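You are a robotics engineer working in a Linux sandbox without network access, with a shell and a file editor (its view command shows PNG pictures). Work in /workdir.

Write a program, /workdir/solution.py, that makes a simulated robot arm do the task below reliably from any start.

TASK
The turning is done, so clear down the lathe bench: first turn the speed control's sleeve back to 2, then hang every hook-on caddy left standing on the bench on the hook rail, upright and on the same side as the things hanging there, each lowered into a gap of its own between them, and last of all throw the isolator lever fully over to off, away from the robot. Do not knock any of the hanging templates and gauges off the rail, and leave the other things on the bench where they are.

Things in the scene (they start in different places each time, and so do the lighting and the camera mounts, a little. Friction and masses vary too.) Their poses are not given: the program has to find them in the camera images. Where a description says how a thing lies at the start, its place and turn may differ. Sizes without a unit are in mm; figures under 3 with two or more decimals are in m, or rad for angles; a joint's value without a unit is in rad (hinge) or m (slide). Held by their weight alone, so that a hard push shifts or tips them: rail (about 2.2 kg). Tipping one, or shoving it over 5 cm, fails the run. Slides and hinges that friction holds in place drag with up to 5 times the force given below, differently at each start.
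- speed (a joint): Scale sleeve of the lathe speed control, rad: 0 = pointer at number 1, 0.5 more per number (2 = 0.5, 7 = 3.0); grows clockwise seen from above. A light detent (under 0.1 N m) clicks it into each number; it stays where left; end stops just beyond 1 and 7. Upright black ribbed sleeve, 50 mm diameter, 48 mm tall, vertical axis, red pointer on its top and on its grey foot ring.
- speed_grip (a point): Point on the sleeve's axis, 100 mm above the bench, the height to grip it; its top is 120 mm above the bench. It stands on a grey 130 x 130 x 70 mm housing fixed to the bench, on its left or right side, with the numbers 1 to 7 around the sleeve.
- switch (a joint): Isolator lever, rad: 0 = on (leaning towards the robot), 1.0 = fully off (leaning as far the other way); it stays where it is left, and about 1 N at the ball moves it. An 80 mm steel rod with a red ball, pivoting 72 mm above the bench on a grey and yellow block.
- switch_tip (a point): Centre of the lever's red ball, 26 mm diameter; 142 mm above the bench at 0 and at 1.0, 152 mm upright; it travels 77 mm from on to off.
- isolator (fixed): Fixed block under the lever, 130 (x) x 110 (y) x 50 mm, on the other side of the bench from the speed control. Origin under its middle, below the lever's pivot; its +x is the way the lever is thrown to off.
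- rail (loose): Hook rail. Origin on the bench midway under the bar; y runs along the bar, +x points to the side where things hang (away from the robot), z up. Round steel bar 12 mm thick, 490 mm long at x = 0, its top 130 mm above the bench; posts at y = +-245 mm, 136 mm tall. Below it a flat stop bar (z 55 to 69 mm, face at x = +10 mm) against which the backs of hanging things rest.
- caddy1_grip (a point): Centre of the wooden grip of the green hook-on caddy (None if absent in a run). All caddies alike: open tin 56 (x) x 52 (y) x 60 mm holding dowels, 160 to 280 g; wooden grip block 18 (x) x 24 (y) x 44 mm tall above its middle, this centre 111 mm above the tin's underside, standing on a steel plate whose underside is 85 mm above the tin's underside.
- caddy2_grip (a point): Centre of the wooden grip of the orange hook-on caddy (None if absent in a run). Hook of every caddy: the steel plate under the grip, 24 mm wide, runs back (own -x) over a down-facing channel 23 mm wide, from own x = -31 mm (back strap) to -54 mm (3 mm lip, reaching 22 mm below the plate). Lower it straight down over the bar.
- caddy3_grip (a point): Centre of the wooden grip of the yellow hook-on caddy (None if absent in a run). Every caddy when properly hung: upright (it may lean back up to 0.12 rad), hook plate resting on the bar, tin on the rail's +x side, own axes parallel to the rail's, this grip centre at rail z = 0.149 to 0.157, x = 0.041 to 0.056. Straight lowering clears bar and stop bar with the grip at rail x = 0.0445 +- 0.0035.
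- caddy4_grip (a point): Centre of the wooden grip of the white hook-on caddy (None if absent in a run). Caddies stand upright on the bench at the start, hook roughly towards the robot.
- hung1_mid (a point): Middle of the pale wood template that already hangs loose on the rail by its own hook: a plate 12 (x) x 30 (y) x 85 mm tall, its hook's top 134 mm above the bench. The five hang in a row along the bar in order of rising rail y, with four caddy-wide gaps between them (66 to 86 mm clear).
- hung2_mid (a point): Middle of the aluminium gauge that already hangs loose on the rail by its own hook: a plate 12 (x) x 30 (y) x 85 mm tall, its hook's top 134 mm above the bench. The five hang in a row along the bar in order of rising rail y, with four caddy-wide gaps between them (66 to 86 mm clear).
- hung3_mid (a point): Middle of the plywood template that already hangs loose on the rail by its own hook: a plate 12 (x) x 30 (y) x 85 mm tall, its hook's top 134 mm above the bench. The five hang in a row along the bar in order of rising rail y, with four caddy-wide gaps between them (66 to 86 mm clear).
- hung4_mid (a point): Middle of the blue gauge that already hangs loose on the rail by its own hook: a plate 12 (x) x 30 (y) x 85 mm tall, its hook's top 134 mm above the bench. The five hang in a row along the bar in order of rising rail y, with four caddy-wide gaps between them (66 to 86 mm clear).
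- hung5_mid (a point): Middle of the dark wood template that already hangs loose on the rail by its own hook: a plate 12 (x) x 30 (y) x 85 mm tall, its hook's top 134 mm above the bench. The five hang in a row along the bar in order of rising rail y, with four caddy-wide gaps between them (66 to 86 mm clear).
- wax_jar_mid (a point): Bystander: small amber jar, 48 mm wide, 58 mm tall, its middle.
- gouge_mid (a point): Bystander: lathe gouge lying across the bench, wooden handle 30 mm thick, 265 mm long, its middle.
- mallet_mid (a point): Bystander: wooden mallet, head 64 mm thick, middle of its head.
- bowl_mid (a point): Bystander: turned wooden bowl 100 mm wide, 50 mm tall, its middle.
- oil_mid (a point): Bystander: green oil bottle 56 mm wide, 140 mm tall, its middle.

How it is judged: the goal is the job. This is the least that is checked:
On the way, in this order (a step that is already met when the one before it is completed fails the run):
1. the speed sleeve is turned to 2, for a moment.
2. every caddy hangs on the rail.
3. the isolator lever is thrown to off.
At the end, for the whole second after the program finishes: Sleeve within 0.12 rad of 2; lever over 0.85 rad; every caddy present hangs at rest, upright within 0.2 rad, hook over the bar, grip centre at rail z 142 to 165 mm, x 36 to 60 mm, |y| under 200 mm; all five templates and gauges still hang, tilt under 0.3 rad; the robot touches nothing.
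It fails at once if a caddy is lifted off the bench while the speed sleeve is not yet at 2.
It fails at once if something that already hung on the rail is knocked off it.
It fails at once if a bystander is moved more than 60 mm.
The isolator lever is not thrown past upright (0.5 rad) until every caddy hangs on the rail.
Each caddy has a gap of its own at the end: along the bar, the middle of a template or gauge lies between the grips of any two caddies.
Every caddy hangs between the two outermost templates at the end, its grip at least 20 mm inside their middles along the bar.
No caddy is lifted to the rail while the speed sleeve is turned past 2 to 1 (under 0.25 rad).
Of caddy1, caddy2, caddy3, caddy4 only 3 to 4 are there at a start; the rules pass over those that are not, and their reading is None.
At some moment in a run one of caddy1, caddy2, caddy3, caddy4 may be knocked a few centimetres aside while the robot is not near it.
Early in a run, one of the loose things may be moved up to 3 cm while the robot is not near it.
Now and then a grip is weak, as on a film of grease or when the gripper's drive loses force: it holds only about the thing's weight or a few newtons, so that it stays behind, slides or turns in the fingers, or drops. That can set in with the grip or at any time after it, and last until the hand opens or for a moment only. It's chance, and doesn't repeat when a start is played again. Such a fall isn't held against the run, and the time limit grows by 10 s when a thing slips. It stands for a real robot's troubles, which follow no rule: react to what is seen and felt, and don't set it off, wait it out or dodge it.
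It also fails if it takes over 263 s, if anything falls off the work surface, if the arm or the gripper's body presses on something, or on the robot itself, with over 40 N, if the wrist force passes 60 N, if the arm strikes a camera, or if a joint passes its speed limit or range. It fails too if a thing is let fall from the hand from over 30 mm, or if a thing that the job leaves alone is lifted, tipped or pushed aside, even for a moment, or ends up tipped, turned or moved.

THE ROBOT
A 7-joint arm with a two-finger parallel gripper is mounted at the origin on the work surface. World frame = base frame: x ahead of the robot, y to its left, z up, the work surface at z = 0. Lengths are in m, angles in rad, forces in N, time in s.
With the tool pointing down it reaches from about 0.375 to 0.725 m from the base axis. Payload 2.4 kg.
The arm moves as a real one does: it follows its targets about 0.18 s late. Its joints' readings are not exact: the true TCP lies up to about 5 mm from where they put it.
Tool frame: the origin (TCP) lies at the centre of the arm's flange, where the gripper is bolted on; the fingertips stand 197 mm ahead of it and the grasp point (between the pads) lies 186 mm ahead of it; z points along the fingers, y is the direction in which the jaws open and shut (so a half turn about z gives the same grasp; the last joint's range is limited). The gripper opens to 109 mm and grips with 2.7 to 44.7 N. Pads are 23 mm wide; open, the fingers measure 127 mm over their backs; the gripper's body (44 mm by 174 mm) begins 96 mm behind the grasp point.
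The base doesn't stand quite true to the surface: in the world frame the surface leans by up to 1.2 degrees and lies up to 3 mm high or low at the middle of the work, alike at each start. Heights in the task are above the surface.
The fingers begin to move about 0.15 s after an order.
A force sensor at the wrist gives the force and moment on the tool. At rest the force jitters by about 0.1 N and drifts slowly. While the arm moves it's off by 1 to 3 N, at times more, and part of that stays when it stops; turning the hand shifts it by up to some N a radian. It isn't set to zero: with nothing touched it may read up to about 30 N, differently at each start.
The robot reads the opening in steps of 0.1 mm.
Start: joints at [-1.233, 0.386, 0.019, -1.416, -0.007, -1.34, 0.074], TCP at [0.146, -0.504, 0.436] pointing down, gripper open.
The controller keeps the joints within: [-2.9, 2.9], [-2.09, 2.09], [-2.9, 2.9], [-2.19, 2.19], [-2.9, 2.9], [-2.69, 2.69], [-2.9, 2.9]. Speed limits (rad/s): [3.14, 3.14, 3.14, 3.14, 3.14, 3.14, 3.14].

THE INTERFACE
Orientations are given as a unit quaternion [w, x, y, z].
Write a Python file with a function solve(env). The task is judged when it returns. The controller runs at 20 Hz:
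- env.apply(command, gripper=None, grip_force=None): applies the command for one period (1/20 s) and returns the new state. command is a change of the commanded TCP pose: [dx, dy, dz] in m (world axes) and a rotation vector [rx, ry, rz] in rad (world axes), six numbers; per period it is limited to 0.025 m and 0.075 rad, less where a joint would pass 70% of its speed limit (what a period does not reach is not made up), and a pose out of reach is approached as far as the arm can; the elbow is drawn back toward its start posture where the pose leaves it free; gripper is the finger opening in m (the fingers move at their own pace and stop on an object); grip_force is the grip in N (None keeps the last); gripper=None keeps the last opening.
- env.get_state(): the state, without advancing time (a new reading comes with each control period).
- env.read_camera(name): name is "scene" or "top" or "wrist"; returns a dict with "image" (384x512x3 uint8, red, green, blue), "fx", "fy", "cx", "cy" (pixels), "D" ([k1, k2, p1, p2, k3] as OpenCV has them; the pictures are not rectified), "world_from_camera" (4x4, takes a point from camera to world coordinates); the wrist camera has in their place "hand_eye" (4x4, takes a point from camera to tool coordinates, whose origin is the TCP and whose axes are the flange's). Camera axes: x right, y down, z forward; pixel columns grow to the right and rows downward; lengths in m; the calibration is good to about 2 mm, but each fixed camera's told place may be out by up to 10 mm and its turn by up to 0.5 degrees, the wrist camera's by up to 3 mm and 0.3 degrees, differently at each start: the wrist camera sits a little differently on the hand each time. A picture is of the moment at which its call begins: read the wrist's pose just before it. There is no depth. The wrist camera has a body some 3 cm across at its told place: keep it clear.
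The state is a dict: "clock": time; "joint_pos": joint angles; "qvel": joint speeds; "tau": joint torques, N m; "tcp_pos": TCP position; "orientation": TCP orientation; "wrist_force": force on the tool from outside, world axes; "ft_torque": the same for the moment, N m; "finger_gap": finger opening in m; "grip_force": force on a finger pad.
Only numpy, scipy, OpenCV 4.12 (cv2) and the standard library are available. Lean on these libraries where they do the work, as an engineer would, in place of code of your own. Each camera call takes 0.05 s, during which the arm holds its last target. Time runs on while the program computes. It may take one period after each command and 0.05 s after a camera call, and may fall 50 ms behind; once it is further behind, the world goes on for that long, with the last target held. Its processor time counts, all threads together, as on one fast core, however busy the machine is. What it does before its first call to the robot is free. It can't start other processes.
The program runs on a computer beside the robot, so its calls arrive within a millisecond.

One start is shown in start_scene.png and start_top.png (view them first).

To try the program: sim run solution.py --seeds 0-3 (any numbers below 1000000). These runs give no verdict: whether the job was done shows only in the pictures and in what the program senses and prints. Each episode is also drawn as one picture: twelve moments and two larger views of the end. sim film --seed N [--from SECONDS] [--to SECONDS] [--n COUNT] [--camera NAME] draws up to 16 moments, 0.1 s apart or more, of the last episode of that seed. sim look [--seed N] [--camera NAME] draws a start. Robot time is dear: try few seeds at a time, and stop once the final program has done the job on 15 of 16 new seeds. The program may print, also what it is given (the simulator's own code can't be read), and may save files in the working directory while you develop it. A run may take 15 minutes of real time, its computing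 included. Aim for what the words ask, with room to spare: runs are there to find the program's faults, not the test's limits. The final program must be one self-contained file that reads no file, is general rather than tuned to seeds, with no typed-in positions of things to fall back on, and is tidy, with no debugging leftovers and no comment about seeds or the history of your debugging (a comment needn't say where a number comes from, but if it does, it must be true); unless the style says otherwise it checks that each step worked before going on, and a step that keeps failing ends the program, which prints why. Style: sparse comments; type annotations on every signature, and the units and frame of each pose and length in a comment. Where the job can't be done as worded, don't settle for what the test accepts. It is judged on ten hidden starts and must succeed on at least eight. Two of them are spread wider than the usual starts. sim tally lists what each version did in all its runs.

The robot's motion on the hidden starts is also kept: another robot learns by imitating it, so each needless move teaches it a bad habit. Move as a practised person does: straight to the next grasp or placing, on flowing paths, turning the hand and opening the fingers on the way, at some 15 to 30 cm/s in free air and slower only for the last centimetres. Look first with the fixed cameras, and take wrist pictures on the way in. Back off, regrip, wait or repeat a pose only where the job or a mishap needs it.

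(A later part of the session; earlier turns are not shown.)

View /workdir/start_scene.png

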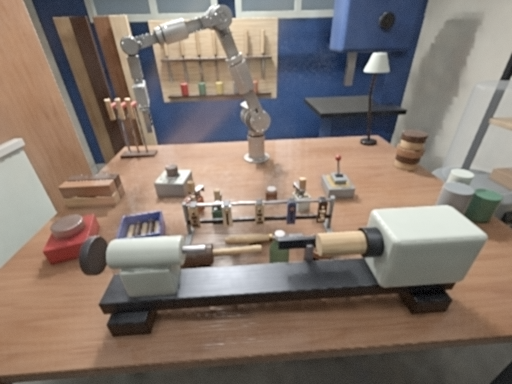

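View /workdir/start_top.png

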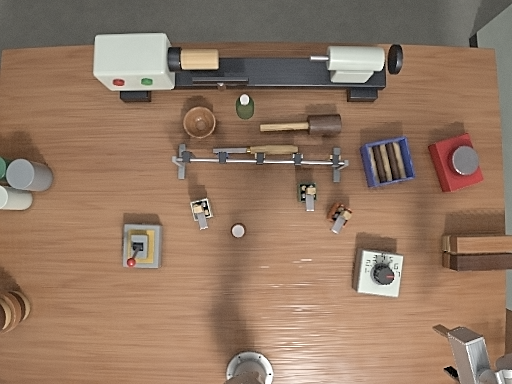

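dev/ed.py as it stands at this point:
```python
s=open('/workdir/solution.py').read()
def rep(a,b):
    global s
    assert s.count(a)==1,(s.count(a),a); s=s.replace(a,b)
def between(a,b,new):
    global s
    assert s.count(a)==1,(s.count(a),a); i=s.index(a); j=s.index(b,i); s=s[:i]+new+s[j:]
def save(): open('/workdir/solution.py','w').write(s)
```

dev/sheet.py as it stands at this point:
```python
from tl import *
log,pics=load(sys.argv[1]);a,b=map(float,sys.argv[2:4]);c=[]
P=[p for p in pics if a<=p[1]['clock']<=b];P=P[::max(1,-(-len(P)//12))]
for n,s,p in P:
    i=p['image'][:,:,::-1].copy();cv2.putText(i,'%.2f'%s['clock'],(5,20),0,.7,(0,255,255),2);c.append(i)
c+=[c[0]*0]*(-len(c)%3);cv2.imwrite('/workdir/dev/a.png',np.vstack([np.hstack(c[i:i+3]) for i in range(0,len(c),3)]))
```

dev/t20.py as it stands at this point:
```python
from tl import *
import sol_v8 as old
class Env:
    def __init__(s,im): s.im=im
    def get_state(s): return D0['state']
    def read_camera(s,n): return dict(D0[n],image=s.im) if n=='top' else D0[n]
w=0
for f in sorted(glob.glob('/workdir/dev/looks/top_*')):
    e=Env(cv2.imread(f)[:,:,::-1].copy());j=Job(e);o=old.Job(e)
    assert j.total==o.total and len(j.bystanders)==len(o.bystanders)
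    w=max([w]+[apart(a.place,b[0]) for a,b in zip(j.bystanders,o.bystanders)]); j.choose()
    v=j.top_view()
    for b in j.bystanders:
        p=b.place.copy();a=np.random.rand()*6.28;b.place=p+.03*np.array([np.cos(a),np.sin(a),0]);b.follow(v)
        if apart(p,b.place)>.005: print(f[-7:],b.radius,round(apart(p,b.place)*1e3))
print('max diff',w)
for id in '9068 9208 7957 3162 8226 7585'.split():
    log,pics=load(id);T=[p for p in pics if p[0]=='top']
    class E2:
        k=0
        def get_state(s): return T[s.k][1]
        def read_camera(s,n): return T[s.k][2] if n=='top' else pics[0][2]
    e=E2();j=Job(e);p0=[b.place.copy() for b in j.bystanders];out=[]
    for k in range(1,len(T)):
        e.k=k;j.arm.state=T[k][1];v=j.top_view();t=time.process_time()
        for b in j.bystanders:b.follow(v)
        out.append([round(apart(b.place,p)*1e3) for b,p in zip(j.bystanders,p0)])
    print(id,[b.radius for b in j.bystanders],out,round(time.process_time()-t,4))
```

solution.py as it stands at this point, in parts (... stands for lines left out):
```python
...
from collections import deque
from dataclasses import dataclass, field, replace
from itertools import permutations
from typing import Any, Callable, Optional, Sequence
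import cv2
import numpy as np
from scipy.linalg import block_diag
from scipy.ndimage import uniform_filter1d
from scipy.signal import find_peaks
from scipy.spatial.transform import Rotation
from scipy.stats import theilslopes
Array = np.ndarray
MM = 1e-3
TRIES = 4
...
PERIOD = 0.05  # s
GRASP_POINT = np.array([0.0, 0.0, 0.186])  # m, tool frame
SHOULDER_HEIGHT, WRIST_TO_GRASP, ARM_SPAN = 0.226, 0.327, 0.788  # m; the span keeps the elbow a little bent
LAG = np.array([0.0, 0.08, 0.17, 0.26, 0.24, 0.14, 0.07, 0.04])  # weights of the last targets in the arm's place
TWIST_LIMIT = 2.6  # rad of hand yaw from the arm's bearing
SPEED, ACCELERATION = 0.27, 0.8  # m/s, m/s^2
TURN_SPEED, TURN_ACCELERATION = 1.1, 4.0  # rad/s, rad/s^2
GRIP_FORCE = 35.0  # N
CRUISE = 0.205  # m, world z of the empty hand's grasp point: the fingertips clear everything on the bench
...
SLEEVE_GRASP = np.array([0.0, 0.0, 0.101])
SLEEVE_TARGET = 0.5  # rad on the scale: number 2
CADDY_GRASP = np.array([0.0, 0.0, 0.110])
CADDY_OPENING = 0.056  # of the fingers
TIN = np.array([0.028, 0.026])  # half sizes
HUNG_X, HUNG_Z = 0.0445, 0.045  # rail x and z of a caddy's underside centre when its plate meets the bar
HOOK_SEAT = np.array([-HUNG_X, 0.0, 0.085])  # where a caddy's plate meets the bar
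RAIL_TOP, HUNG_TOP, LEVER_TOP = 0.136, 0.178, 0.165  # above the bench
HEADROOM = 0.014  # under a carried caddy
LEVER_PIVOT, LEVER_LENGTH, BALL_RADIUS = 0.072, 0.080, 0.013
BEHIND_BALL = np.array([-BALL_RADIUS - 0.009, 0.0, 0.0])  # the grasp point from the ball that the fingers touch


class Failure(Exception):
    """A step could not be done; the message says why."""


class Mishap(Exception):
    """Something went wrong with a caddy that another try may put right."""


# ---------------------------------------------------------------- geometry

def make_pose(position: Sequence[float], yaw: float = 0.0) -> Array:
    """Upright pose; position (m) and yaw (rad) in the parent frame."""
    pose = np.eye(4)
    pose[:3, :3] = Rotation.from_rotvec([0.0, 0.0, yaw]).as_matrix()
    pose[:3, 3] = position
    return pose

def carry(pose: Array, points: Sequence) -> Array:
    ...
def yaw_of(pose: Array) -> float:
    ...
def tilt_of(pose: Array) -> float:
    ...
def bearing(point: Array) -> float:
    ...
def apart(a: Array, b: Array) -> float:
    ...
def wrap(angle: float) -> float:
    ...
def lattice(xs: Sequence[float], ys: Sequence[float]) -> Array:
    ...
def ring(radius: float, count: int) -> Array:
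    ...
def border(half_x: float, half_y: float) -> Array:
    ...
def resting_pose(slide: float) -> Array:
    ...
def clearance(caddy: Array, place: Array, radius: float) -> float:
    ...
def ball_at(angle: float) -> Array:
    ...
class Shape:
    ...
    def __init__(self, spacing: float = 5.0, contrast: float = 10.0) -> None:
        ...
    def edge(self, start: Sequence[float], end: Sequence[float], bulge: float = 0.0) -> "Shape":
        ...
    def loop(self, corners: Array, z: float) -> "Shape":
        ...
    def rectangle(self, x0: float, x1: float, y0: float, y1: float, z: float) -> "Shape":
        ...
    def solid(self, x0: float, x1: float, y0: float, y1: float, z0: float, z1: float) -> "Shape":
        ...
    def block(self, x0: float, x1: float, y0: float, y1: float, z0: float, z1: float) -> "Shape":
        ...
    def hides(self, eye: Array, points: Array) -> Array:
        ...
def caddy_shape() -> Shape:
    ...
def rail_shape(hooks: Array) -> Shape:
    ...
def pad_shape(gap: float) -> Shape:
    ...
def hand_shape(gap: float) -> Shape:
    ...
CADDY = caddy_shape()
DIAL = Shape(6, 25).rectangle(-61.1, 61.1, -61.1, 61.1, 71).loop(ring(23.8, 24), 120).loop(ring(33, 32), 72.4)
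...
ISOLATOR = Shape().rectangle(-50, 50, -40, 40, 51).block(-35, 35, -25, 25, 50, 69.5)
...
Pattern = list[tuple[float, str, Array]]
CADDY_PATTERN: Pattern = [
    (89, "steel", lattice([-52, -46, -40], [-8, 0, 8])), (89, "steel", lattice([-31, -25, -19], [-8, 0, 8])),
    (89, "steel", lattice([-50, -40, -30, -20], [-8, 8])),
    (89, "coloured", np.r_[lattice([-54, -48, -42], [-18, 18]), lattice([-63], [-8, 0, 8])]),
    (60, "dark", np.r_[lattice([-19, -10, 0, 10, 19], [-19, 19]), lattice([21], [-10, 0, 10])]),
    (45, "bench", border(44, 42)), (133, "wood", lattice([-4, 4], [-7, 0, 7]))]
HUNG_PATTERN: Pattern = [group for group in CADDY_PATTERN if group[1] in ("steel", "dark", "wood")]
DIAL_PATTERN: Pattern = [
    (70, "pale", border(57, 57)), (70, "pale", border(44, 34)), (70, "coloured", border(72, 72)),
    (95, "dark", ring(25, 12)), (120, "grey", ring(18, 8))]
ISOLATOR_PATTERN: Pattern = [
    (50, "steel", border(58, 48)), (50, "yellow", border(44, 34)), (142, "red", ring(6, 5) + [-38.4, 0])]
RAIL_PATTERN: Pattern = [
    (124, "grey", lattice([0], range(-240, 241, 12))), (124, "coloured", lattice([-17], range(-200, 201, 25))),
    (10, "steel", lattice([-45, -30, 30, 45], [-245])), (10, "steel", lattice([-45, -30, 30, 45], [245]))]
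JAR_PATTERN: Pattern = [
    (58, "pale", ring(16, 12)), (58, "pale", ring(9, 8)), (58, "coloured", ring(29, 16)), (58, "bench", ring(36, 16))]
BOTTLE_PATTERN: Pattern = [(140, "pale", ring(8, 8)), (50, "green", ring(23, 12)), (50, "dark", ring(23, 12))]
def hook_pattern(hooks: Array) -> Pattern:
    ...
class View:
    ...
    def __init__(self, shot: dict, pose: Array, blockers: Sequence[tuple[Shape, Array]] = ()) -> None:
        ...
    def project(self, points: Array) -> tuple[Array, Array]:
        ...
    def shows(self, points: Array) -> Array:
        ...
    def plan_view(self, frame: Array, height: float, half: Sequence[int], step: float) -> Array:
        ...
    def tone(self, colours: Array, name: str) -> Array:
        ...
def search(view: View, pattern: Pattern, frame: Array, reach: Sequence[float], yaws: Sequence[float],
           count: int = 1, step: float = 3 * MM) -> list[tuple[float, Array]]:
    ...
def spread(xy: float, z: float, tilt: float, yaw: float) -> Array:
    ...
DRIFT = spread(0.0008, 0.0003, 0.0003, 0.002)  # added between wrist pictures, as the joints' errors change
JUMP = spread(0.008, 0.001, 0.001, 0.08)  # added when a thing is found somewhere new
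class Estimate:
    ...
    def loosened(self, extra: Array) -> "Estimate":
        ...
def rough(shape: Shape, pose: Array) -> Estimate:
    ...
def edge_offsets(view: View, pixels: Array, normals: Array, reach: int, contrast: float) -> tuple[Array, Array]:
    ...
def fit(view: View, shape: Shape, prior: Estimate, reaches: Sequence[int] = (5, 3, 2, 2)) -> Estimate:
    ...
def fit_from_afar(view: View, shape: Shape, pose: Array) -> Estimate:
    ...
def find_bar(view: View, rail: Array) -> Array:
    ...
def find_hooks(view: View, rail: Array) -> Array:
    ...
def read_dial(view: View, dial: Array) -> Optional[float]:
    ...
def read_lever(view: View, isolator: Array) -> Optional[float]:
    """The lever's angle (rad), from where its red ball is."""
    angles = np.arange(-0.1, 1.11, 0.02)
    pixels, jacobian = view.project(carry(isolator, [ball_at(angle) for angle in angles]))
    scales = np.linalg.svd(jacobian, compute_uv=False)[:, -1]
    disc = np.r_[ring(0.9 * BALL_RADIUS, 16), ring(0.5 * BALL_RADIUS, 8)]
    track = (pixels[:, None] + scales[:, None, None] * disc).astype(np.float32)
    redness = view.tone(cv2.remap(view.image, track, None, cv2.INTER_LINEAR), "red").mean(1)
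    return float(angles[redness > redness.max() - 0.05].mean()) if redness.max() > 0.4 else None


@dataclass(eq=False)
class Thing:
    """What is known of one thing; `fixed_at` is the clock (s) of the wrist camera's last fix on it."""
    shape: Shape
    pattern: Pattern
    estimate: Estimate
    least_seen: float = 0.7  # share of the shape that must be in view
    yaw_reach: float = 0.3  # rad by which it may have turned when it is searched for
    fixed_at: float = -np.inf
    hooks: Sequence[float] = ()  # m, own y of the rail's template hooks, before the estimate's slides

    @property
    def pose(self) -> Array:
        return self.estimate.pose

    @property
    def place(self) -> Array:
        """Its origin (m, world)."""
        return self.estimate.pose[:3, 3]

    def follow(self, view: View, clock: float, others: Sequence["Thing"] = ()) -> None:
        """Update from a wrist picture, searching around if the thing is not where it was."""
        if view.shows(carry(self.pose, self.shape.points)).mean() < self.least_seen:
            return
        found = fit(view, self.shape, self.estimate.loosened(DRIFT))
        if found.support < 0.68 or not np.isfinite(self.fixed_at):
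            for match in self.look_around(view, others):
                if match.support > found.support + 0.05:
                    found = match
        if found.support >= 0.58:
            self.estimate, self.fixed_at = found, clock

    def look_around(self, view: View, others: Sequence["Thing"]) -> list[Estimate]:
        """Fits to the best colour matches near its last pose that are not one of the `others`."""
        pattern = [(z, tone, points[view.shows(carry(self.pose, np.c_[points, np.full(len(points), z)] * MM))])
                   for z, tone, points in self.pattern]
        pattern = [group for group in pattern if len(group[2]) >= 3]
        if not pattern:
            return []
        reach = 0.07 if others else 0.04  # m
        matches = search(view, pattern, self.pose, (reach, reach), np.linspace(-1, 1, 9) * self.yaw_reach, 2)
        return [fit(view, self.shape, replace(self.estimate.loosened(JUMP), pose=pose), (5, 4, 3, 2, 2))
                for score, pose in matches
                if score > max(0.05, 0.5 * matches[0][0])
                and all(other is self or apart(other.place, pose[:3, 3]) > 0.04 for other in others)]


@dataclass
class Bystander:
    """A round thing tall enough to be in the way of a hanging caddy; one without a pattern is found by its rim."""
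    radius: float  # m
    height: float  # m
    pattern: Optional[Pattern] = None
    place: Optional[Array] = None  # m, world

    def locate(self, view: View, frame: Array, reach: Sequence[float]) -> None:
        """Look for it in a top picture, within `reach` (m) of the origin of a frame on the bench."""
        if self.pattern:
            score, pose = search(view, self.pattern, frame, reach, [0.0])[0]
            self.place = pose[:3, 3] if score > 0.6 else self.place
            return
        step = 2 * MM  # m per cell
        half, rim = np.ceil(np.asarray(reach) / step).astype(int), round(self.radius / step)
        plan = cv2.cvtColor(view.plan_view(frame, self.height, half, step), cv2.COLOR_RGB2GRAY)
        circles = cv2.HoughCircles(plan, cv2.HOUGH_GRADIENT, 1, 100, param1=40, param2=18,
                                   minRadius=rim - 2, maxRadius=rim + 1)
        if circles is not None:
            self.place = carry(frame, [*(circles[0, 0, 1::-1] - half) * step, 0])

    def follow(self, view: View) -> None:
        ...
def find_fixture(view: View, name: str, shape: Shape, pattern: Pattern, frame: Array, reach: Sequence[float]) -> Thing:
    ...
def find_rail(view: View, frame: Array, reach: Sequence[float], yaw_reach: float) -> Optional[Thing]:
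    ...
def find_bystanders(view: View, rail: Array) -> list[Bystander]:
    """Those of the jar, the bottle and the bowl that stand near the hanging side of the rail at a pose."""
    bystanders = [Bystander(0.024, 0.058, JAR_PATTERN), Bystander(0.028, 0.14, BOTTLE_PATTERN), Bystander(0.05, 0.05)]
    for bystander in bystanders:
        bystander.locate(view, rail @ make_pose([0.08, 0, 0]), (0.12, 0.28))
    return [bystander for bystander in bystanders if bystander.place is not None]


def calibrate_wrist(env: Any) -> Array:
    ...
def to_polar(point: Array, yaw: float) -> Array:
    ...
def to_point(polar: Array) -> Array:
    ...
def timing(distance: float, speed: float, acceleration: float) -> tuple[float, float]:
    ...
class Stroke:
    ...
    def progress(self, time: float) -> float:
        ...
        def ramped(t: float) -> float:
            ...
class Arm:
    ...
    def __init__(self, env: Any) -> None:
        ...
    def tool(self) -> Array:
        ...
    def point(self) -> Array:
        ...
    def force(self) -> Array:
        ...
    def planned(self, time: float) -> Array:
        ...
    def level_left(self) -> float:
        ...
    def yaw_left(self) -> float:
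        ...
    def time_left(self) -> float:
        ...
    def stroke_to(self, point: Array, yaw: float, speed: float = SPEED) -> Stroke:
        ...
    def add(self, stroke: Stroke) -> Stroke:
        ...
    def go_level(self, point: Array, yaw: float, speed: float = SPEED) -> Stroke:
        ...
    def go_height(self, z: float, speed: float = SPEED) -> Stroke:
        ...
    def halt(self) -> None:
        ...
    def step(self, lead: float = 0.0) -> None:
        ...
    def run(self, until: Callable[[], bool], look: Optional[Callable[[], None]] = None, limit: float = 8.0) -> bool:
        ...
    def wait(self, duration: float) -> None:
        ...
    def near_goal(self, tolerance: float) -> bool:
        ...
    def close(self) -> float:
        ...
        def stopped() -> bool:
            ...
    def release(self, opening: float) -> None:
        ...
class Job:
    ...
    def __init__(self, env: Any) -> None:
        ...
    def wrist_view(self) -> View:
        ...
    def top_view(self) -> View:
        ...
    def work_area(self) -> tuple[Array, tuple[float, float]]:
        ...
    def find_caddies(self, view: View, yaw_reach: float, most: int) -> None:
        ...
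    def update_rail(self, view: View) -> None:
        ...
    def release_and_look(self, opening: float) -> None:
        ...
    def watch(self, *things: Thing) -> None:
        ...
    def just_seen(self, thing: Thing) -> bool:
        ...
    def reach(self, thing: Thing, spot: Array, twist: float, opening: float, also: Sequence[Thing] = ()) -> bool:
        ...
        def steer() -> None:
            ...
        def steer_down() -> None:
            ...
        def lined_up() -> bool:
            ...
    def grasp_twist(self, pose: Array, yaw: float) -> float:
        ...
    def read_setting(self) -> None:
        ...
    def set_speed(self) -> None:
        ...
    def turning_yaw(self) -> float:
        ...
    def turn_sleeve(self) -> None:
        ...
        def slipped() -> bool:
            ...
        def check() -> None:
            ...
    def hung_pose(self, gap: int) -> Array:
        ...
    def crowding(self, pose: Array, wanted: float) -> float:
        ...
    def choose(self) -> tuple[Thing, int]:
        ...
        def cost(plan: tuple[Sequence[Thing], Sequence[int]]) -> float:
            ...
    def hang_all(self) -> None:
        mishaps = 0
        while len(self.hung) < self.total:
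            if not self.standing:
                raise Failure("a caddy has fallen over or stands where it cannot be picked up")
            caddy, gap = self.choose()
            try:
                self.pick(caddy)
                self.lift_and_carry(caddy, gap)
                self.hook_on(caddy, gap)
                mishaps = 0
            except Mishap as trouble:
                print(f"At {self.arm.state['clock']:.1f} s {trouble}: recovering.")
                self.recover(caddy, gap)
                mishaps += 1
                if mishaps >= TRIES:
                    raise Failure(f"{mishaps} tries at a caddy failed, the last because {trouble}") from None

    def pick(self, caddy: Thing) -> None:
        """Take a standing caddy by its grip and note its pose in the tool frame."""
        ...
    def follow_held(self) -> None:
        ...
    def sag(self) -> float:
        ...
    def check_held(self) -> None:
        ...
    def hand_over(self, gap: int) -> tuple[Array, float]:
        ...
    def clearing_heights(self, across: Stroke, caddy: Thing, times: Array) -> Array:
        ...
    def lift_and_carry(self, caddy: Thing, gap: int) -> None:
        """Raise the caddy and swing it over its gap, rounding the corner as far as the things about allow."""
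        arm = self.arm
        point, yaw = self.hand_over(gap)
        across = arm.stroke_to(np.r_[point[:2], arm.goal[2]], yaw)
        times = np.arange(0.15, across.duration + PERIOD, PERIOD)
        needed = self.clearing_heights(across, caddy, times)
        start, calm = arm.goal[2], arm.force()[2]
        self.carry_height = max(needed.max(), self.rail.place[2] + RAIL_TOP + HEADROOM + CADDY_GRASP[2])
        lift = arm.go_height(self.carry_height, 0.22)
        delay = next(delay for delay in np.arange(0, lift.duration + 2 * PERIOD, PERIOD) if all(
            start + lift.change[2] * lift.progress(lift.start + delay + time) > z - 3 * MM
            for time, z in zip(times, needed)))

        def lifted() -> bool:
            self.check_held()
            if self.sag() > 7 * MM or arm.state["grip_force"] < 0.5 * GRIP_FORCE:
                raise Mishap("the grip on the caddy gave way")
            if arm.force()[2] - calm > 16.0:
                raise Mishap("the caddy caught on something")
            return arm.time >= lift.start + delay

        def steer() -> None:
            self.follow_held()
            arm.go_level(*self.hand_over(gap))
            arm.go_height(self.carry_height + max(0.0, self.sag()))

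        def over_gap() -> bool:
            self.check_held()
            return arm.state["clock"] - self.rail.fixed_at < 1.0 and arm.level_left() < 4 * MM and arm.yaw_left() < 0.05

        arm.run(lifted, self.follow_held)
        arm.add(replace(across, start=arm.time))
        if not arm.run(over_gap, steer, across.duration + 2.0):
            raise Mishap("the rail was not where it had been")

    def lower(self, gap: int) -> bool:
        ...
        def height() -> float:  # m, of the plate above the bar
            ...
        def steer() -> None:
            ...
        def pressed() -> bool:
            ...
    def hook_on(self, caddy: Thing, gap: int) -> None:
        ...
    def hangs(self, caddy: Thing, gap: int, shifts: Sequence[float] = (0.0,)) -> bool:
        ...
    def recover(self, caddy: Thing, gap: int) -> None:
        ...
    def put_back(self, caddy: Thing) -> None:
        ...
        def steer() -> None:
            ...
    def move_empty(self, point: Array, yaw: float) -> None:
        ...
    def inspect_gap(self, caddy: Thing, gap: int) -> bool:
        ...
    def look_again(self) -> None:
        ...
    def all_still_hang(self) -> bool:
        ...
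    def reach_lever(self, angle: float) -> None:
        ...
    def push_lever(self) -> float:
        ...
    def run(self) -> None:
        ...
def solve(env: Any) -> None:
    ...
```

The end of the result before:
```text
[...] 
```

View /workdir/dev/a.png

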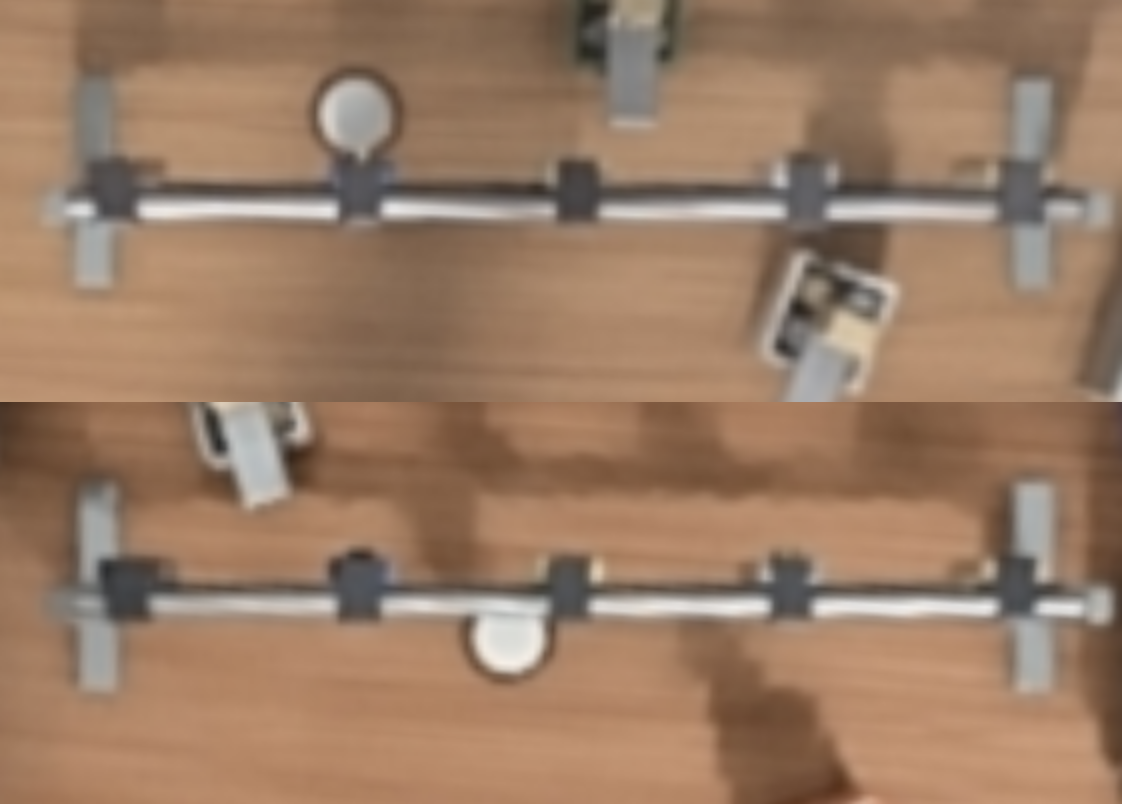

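```bash
cd /workdir/dev && python - <<'E'
from ed import *
rep('''    pattern: Optional[Pattern] = None
    place:''','''    pattern: Optional[Pattern] = None
    least_score: float = 0.0
    place:''')
rep('if score > 0.6 else self.place','if score > self.least_score else self.place')
rep('''    bystanders = [Bystander(0.024, 0.058, JAR_PATTERN), Bystander(0.028, 0.14, BOTTLE_PATTERN), Bystander(0.05, 0.05)]
''','''    bystanders = [Bystander(0.024, 0.058, JAR_PATTERN, 0.4), Bystander(0.028, 0.14, BOTTLE_PATTERN, 0.6),
                  Bystander(0.05, 0.05)]
''')
save()
E
cat replay.py; cat > t22.py <<'E'
from replay import *
import copy
rng=np.random.default_rng(0)
for n in '9068 9208 7957 3162 8226 7585'.split():
    log,pics,e,j,tops=setup(n)
    V=[(s,v) for s,v in rail_views(pics,e,j,tops[1]) if s['clock']<pics[tops[2]][1]['clock']-1.2]
    r0=copy.deepcopy(j.rail);ref=copy.deepcopy(r0)
    for s,v in V: ref.follow(v,s['clock'])
    out=[]
    for k in range(8):
      for fixed in (0,1):
        r=copy.deepcopy(ref if fixed else r0);a=k*np.pi/4
        r.estimate.pose=r.pose@make_pose([.03*np.cos(a),.03*np.sin(a),0],rng.uniform(-.03,.03));T=[]
        for s,v in V:
            t=time.process_time();r.follow(v,s['clock']);T.append(time.process_time()-t)
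        d=carry(np.linalg.inv(ref.pose),carry(r.pose,np.c_[np.zeros(5),r.hooks+r.estimate.slides,np.full(5,.13)]))-np.c_[np.zeros(5),ref.hooks+ref.estimate.slides,np.full(5,.13)]
        g=np.argmin([apart(carry(ref.pose,[0,y,0]),V[-1][0]['tcp_pos']) for y in ref.hooks])
        out.append('%.0f%s'%(np.linalg.norm(d[g])*1e3,'' if r.fixed_at==ref.fixed_at else '?'))
    print(n,len(V),out,round(max(T),3))
E
python t22.py
```

```text
from tl import *
class Env:
    def __init__(s,pics): s.p=pics;s.i=0
    def get_state(s): return s.p[s.i][1]
    def read_camera(s,n):
        assert s.p[s.i][0]==n;s.i+=1;return s.p[s.i-1][2]
def setup(n):
    log,pics=load(n);e=Env(pics);j=Job(e)
    tops=[i for i,p in enumerate(pics) if p[0]=='top'];d0=j.dial.place.copy()
    for i in range(2,tops[1]):
        e.i=i
        if pics[i][1]['finger_gap']>.07: j.watch(j.dial)
    j.top_shift=j.dial.place-d0
    for t in (j.isolator,j.rail,*j.standing): t.pose[:3,3]+=j.top_shift
    e.i=tops[1];j.arm.state=pics[e.i][1];v=j.top_view();j.rail=j.find_rail(v,j.rail.pose,(.05,.05),.15) or j.rail
    return log,pics,e,j,tops
HELD=make_pose([-.001,0,.296],np.pi/2)@np.diag([1,-1,-1,1.])
def rail_views(pics,e,j,i0):
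    for i in range(i0,len(pics)):
        if pics[i][0]!='wrist': continue
        e.i=i;v=j.wrist_view();s=pics[i][1]
        if abs(s['finger_gap']-.018)<.002:
            H=HELD if yaw_of(tcp(s))>0 else make_pose([0,0,0],np.pi)@HELD
            v.blockers.append((CADDY,tcp(s)@H))
        yield s,v
if __name__=='__main__':
    log,pics,e,j,tops=setup(sys.argv[1]);a,b=map(float,sys.argv[2:4]);print('shift',j.top_shift,'rail',j.rail.place,j.hooks);c=[]
    for s,v in rail_views(pics,e,j,tops[1]):
        j.rail.follow(v,s['clock'])
        if j.rail.fixed_at==s['clock']: print('%.2f'%s['clock'],(j.rail.place*1e3).round(1),Rotation.from_matrix(j.rail.pose[:3,:3]).as_euler('xyz').round(3),'%.2f seen %.2f'%(j.rail.estimate.support,v.shows(carry(j.rail.pose,j.rail.shape.points)).mean()),(j.rail.estimate.slides*1e3).round(1))
        if a<=s['clock']<=b:
            im=cv2.resize(v.image[:300,130:330,::-1],None,fx=2.5,fy=2.5,interpolation=cv2.INTER_CUBIC);draw(im,v,j.rail.shape,j.rail.pose,2.5,off=(130,0));cv2.putText(im,'%.2f'%s['clock'],(5,20),0,.7,(0,255,255),2);c.append(im)
    c=c[:8];c+=[c[0]*0]*(-len(c)%4);cv2.imwrite('a.png',np.vstack([np.hstack(c[i:i+4]) for i in range(0,len(c),4)]))
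Traceback (most recent call last):
  File "/workdir/dev/t22.py", line 5, in <module>
    log,pics,e,j,tops=setup(n)
                      ~~~~~^^^
  File "/workdir/dev/replay.py", line 15, in setup
    e.i=tops[1];j.arm.state=pics[e.i][1];v=j.top_view();j.rail=j.find_rail(v,j.rail.pose,(.05,.05),.15) or j.rail
                                                               ^^^^^^^^^^^
AttributeError: 'Job' object has no attribute 'find_rail'
```

```bash
cd /workdir/dev && sed -i 's/j\.find_rail(/find_rail(/; s/j\.hooks/j.rail.hooks/' replay.py && python t22.py
```

```text
9068 15 ['0', '0', '0', '0', '0', '0', '0', '0', '0', '0', '0', '0', '0', '0', '0', '0'] 0.015
9208 19 ['1', '0', '0', '0', '0', '0', '0', '0', '0', '0', '0', '0', '0', '0', '0', '0'] 0.016
7957 18 ['2', '33', '2', '0', '2', '1', '1', '1', '3', '1', '1', '1', '2', '1', '1', '1'] 0.018
3162 19 ['0', '0', '1', '0', '0', '0', '2', '2', '0', '34', '0', '0', '31?', '30', '30?', '29'] 0.012
8226 15 ['0', '0', '0', '0', '0', '0', '0', '0', '1', '0', '0', '0', '0', '0', '0', '0'] 0.014
7585 15 ['1', '0', '1', '0', '0', '0', '2', '0', '0', '0', '1', '0', '0', '0', '1', '0'] 0.031
```

```bash
cd /workdir/dev && cat > t23.py <<'E'
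from replay import *
import copy
for n,k,fixed in (('7957',0,1),('3162',4,1),('3162',6,1),('3162',6,0)):
    log,pics,e,j,tops=setup(n)
    V=[(s,v) for s,v in rail_views(pics,e,j,tops[1]) if s['clock']<pics[tops[2]][1]['clock']-1.2]
    r0=copy.deepcopy(j.rail);ref=copy.deepcopy(r0)
    for s,v in V: ref.follow(v,s['clock'])
    r=copy.deepcopy(ref if fixed else r0);a=k*np.pi/4;r.estimate.pose=r.pose@make_pose([.03*np.cos(a),.03*np.sin(a),0],0.0)
    print(n,k,fixed)
    for s,v in V:
        seen=v.shows(carry(r.pose,r.shape.points)).mean();f=fit(v,r.shape,r.estimate.loosened(DRIFT));F=r.look_around(v,[]) if seen>.12 else []
        r.follow(v,s['clock']);d=lambda p:(carry(np.linalg.inv(ref.pose),p[:3,3])*1e3).round()
        print('  %.1f seen %.2f direct %.2f'%(s['clock'],seen,f.support),[(round(x.support,2),d(x.pose)) for x in F],d(r.pose),r.fixed_at==s['clock'])
E
python t23.py
```

```text
7957 0 1
  4.5 seen 0.00 direct 0.00 [] [30.  0.  0.] False
  5.0 seen 0.00 direct 0.00 [] [30.  0.  0.] False
  5.2 seen 0.00 direct 0.00 [] [30.  0.  0.] False
  5.5 seen 0.00 direct 0.00 [] [30.  0.  0.] False
  5.7 seen 0.00 direct 0.00 [] [30.  0.  0.] False
  6.0 seen 0.00 direct 0.00 [] [30.  0.  0.] False
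  6.2 seen 0.00 direct 0.00 [] [30.  0.  0.] False
  6.4 seen 0.00 direct 0.00 [] [30.  0.  0.] False
  6.6 seen 0.14 direct 0.12 [(0.28, array([-12.,  -3.,   0.])), (0.0, array([27., 24.,  0.]))] [30.  0.  0.] False
  6.9 seen 0.04 direct 0.00 [] [30.  0.  0.] False
  7.8 seen 0.00 direct 0.00 [] [30.  0.  0.] False
  8.1 seen 0.00 direct 0.00 [] [30.  0.  0.] False
  8.3 seen 0.00 direct 0.00 [] [30.  0.  0.] False
  8.5 seen 0.12 direct 0.12 [] [30.  0.  0.] False
  8.8 seen 0.20 direct 0.20 [(0.0, array([24., 46.,  0.])), (0.57, array([10., -7.,  0.]))] [30.  0.  0.] False
  9.0 seen 0.21 direct 0.20 [(0.2, array([54., 39., -0.]))] [30.  0.  0.] False
  9.3 seen 0.10 direct 0.16 [] [30.  0.  0.] False
  9.4 seen 0.13 direct 0.32 [(0.28, array([-1., -9.,  0.])), (0.0, array([45., 42.,  0.]))] [30.  0.  0.] True
3162 4 1
  8.7 seen 0.00 direct 0.00 [] [-30.   0.   0.] False
  9.1 seen 0.00 direct 0.00 [] [-30.   0.   0.] False
  9.4 seen 0.00 direct 0.00 [] [-30.   0.   0.] False
  9.6 seen 0.00 direct 0.00 [] [-30.   0.   0.] False
  9.9 seen 0.01 direct 0.00 [] [-30.   0.   0.] False
  10.0 seen 0.02 direct 0.00 [] [-30.   0.   0.] False
  10.3 seen 0.03 direct 0.00 [] [-30.   0.   0.] False
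  10.5 seen 0.01 direct 0.00 [] [-30.   0.   0.] False
  11.5 seen 0.00 direct 0.00 [] [-30.   0.   0.] False
  11.9 seen 0.00 direct 0.00 [] [-30.   0.   0.] False
  12.0 seen 0.00 direct 0.00 [] [-30.   0.   0.] False
  12.6 seen 0.00 direct 0.00 [] [-30.   0.   0.] False
  12.9 seen 0.00 direct 0.00 [] [-30.   0.   0.] False
  13.1 seen 0.01 direct 0.00 [] [-30.   0.   0.] False
  13.3 seen 0.09 direct 0.00 [] [-30.   0.   0.] False
  13.6 seen 0.19 direct 0.13 [(0.43, array([-24.,   2.,   0.])), (0.0, array([-72., -12.,   0.]))] [-30.   0.   0.] False
  13.8 seen 0.15 direct 0.21 [(0.0, array([-60.,   9.,   0.])), (0.87, array([ 9., -0.,  1.]))] [ 9. -0.  1.] True
  14.1 seen 0.11 direct 0.44 [] [ 9. -0.  1.] False
  14.2 seen 0.17 direct 0.87 [(0.8, array([3., 0., 1.])), (0.0, array([ 32., -38.,   1.]))] [ 9. -0. -1.] True
3162 6 1
  8.7 seen 0.00 direct 0.00 [] [  0. -30.   0.] False
  9.1 seen 0.00 direct 0.00 [] [  0. -30.   0.] False
  9.4 seen 0.00 direct 0.00 [] [  0. -30.   0.] False
  9.6 seen 0.00 direct 0.00 [] [  0. -30.   0.] False
  9.9 seen 0.00 direct 0.00 [] [  0. -30.   0.] False
  10.0 seen 0.00 direct 0.00 [] [  0. -30.   0.] False
  10.3 seen 0.00 direct 0.00 [] [  0. -30.   0.] False
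  10.5 seen 0.00 direct 0.00 [] [  0. -30.   0.] False
  11.5 seen 0.00 direct 0.00 [] [  0. -30.   0.] False
  11.9 seen 0.00 direct 0.00 [] [  0. -30.   0.] False
  12.0 seen 0.00 direct 0.00 [] [  0. -30.   0.] False
  12.6 seen 0.00 direct 0.00 [] [  0. -30.   0.] False
  12.9 seen 0.00 direct 0.00 [] [  0. -30.   0.] False
  13.1 seen 0.00 direct 0.00 [] [  0. -30.   0.] False
  13.3 seen 0.00 direct 0.00 [] [  0. -30.   0.] False
  13.6 seen 0.06 direct 0.00 [] [  0. -30.   0.] False
  13.8 seen 0.18 direct 0.03 [(0.0, array([-24., -18.,   0.])), (0.0, array([-12., -69.,   0.]))] [  0. -30.   0.] False
  14.1 seen 0.06 direct 0.00 [] [  0. -30.   0.] False
  14.2 seen 0.06 direct 0.00 [] [  0. -30.   0.] True
3162 6 0
  8.7 seen 0.00 direct 0.00 [] [ 15. -30.  -0.] False
  9.1 seen 0.00 direct 0.00 [] [ 15. -30.  -0.] False
  9.4 seen 0.00 direct 0.00 [] [ 15. -30.  -0.] False
  9.6 seen 0.00 direct 0.00 [] [ 15. -30.  -0.] False
  9.9 seen 0.00 direct 0.00 [] [ 15. -30.  -0.] False
  10.0 seen 0.00 direct 0.00 [] [ 15. -30.  -0.] False
  10.3 seen 0.00 direct 0.00 [] [ 15. -30.  -0.] False
  10.5 seen 0.00 direct 0.00 [] [ 15. -30.  -0.] False
  11.5 seen 0.00 direct 0.00 [] [ 15. -30.  -0.] False
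  11.9 seen 0.00 direct 0.00 [] [ 15. -30.  -0.] False
  12.0 seen 0.00 direct 0.00 [] [ 15. -30.  -0.] False
  12.6 seen 0.00 direct 0.00 [] [ 15. -30.  -0.] False
  12.9 seen 0.00 direct 0.00 [] [ 15. -30.  -0.] False
  13.1 seen 0.00 direct 0.00 [] [ 15. -30.  -0.] False
  13.3 seen 0.00 direct 0.00 [] [ 15. -30.  -0.] False
  13.6 seen 0.06 direct 0.00 [] [ 15. -30.  -0.] False
  13.8 seen 0.17 direct 0.00 [(0.0, array([-13., -14.,  -0.])), (0.0, array([ -3., -61.,  -0.]))] [ 15. -30.  -0.] False
  14.1 seen 0.06 direct 0.00 [] [ 15. -30.  -0.] False
  14.2 seen 0.08 direct 0.00 [] [ 15. -30.  -0.] False
```

```bash
cd /workdir/dev && python - <<'E'
from ed import *
rep('''    """Something went wrong with a caddy that another try may put right."""
''','''    """Something went wrong with a caddy that another try may put right."""


class RailLost(Mishap):
    """The wrist camera does not find the rail."""
''')
rep('raise Mishap("the rail was not','raise RailLost("the rail was not')
rep('''                self.recover(caddy, gap)
                mishaps += 1
                if mishaps >= TRIES:
                    raise Failure(f"{mishaps} tries at a caddy failed, the last because {trouble}") from None
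''','''                self.recover(caddy, gap)
                mishaps += 1
                if mishaps >= TRIES:
                    raise Failure(f"{mishaps} tries at a caddy failed, the last because {trouble}") from None
                if isinstance(trouble, RailLost):
                    self.look_again()
''')
save()
E
cat > inject.txt <<'E'

import time as _t
_n={}
def _first(k,i=1):
    _n[k]=_n.get(k,0)+1; return _n[k]==i
_ts=Job.turn_sleeve
def _turn(self):
    global SLEEVE_TARGET
    if _first('turn'):
        SLEEVE_TARGET=1.0; _ts(self); SLEEVE_TARGET=0.5
    else: _ts(self)
Job.turn_sleeve=_turn
_lc=Job.lift_and_carry
def _carry(self,c,g):
    _lc(self,c,g)
    if _first('carry',2): raise RailLost('INJ rail lost')
Job.lift_and_carry=_carry
_h=Job.hangs
def _hangs(self,c,g,shifts=(0.0,)):
    r=_h(self,c,g,shifts); print('hangs',round(self.arm.state['clock'],1),g,r,len(shifts))
    return False if len(self.hung)==0 and len(shifts)==1 else r
Job.hangs=_hangs
_pk=Job.pick
def _pick(self,c):
    if _first('pick',4): c.estimate.pose[:3,3]+=[-0.1,0.0,0]; c.fixed_at=-np.inf; print('INJ caddy misplaced')
    _pk(self,c)
Job.pick=_pick
_b=ball_at
_pl=Job.push_lever
def _push(self):
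    global ball_at
    if _first('push'):
        ball_at=lambda a:_b(0.68 if a==1.0 else a)
    try: return _pl(self)
    finally: ball_at=_b
Job.push_lever=_push
_ash=Job.all_still_hang
def _still(self):
    global HUNG_PATTERN
    keep=HUNG_PATTERN
    if _first('still'): HUNG_PATTERN=BOTTLE_PATTERN
    try: return _ash(self)
    finally: HUNG_PATTERN=keep
Job.all_still_hang=_still
E
cd ..; (cat solution.py dev/inject.txt; sed 's/>75/>110/' dev/wrap.txt) > dev/logged.py; sim run dev/logged.py --seeds 9
```

```text
seed 9: ran (57.41 s, 0.56 s of it while the program computed)
  peaks (forces smoothed over 0.04 s; joint_speed as a share of its limit): {'wrist_N': 13.63, 'joint_speed': 0.47}
  printed:
    The sleeve stands at 1.01 rad: gripping it again.
    hangs 16.6 3 True 1
    hangs 16.7 3 True 1
    hangs 16.8 3 True 1
    hangs 16.9 3 True 1
    hangs 17.0 3 True 1
    hangs 17.1 3 True 1
    hangs 17.2 3 True 1
    At 17.2 s the caddy did not stay on the bar: recovering.
    hangs 17.2 3 True 7
    At 20.9 s INJ rail lost: recovering.
    At 28.9 s the grip on the caddy gave way: recovering.
    INJ caddy misplaced
    hangs 37.2 1 True 1
    hangs 42.8 2 True 1
    hangs 48.6 3 True 7
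    The lever stands at 0.72 rad: pushing it again.
    Done: sleeve at 0.50 rad, 3 caddies hung, lever at 1.01 rad.
    /workdir/dev/data/run_22422719.pkl clock 55.9
seed 9 drawn, picture: /workdir/pics/film_23_9.png
1 run
```

View /workdir/pics/film_23_9.png

```bash
cd /workdir; sim tally | tail -3; cd dev; python sheet.py 2719 20.5 33
```

View /workdir/dev/a.png

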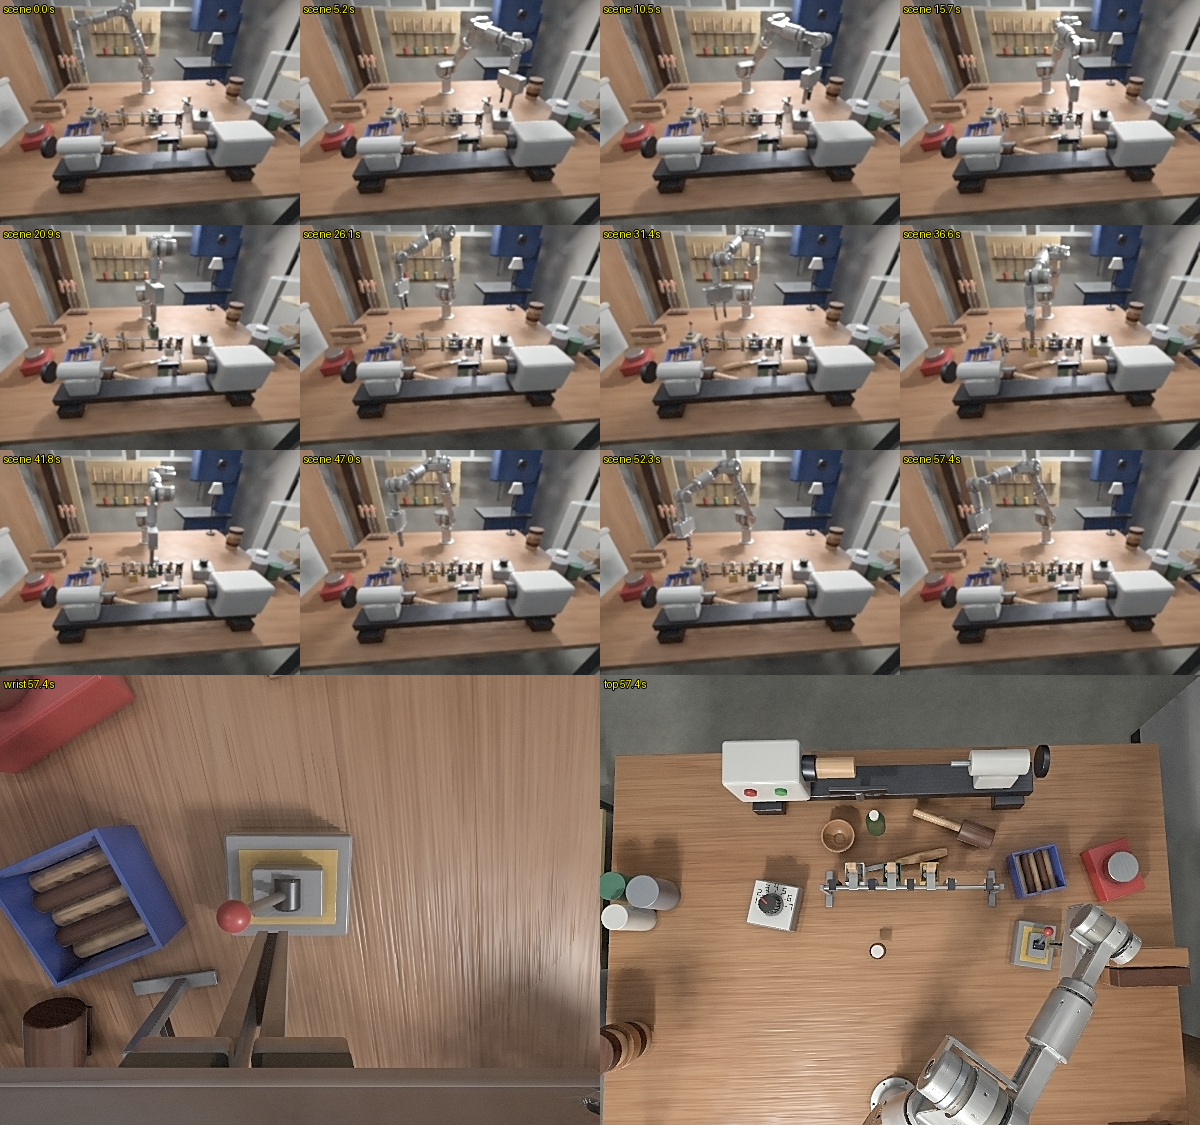

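```text
version 8, dev/logged.py: 6 runs, on seeds 4,7-8,107,110,113; peak wrist force 15 N, highest fall 0 mm, largest shift of a thing to be left alone 25 mm
version 9, dev/logged.py: 1 runs, on seeds 9; peak wrist force 14 N, highest fall 0 mm, largest shift of a thing to be left alone 0 mm
The program as it stands hasn't run.
```

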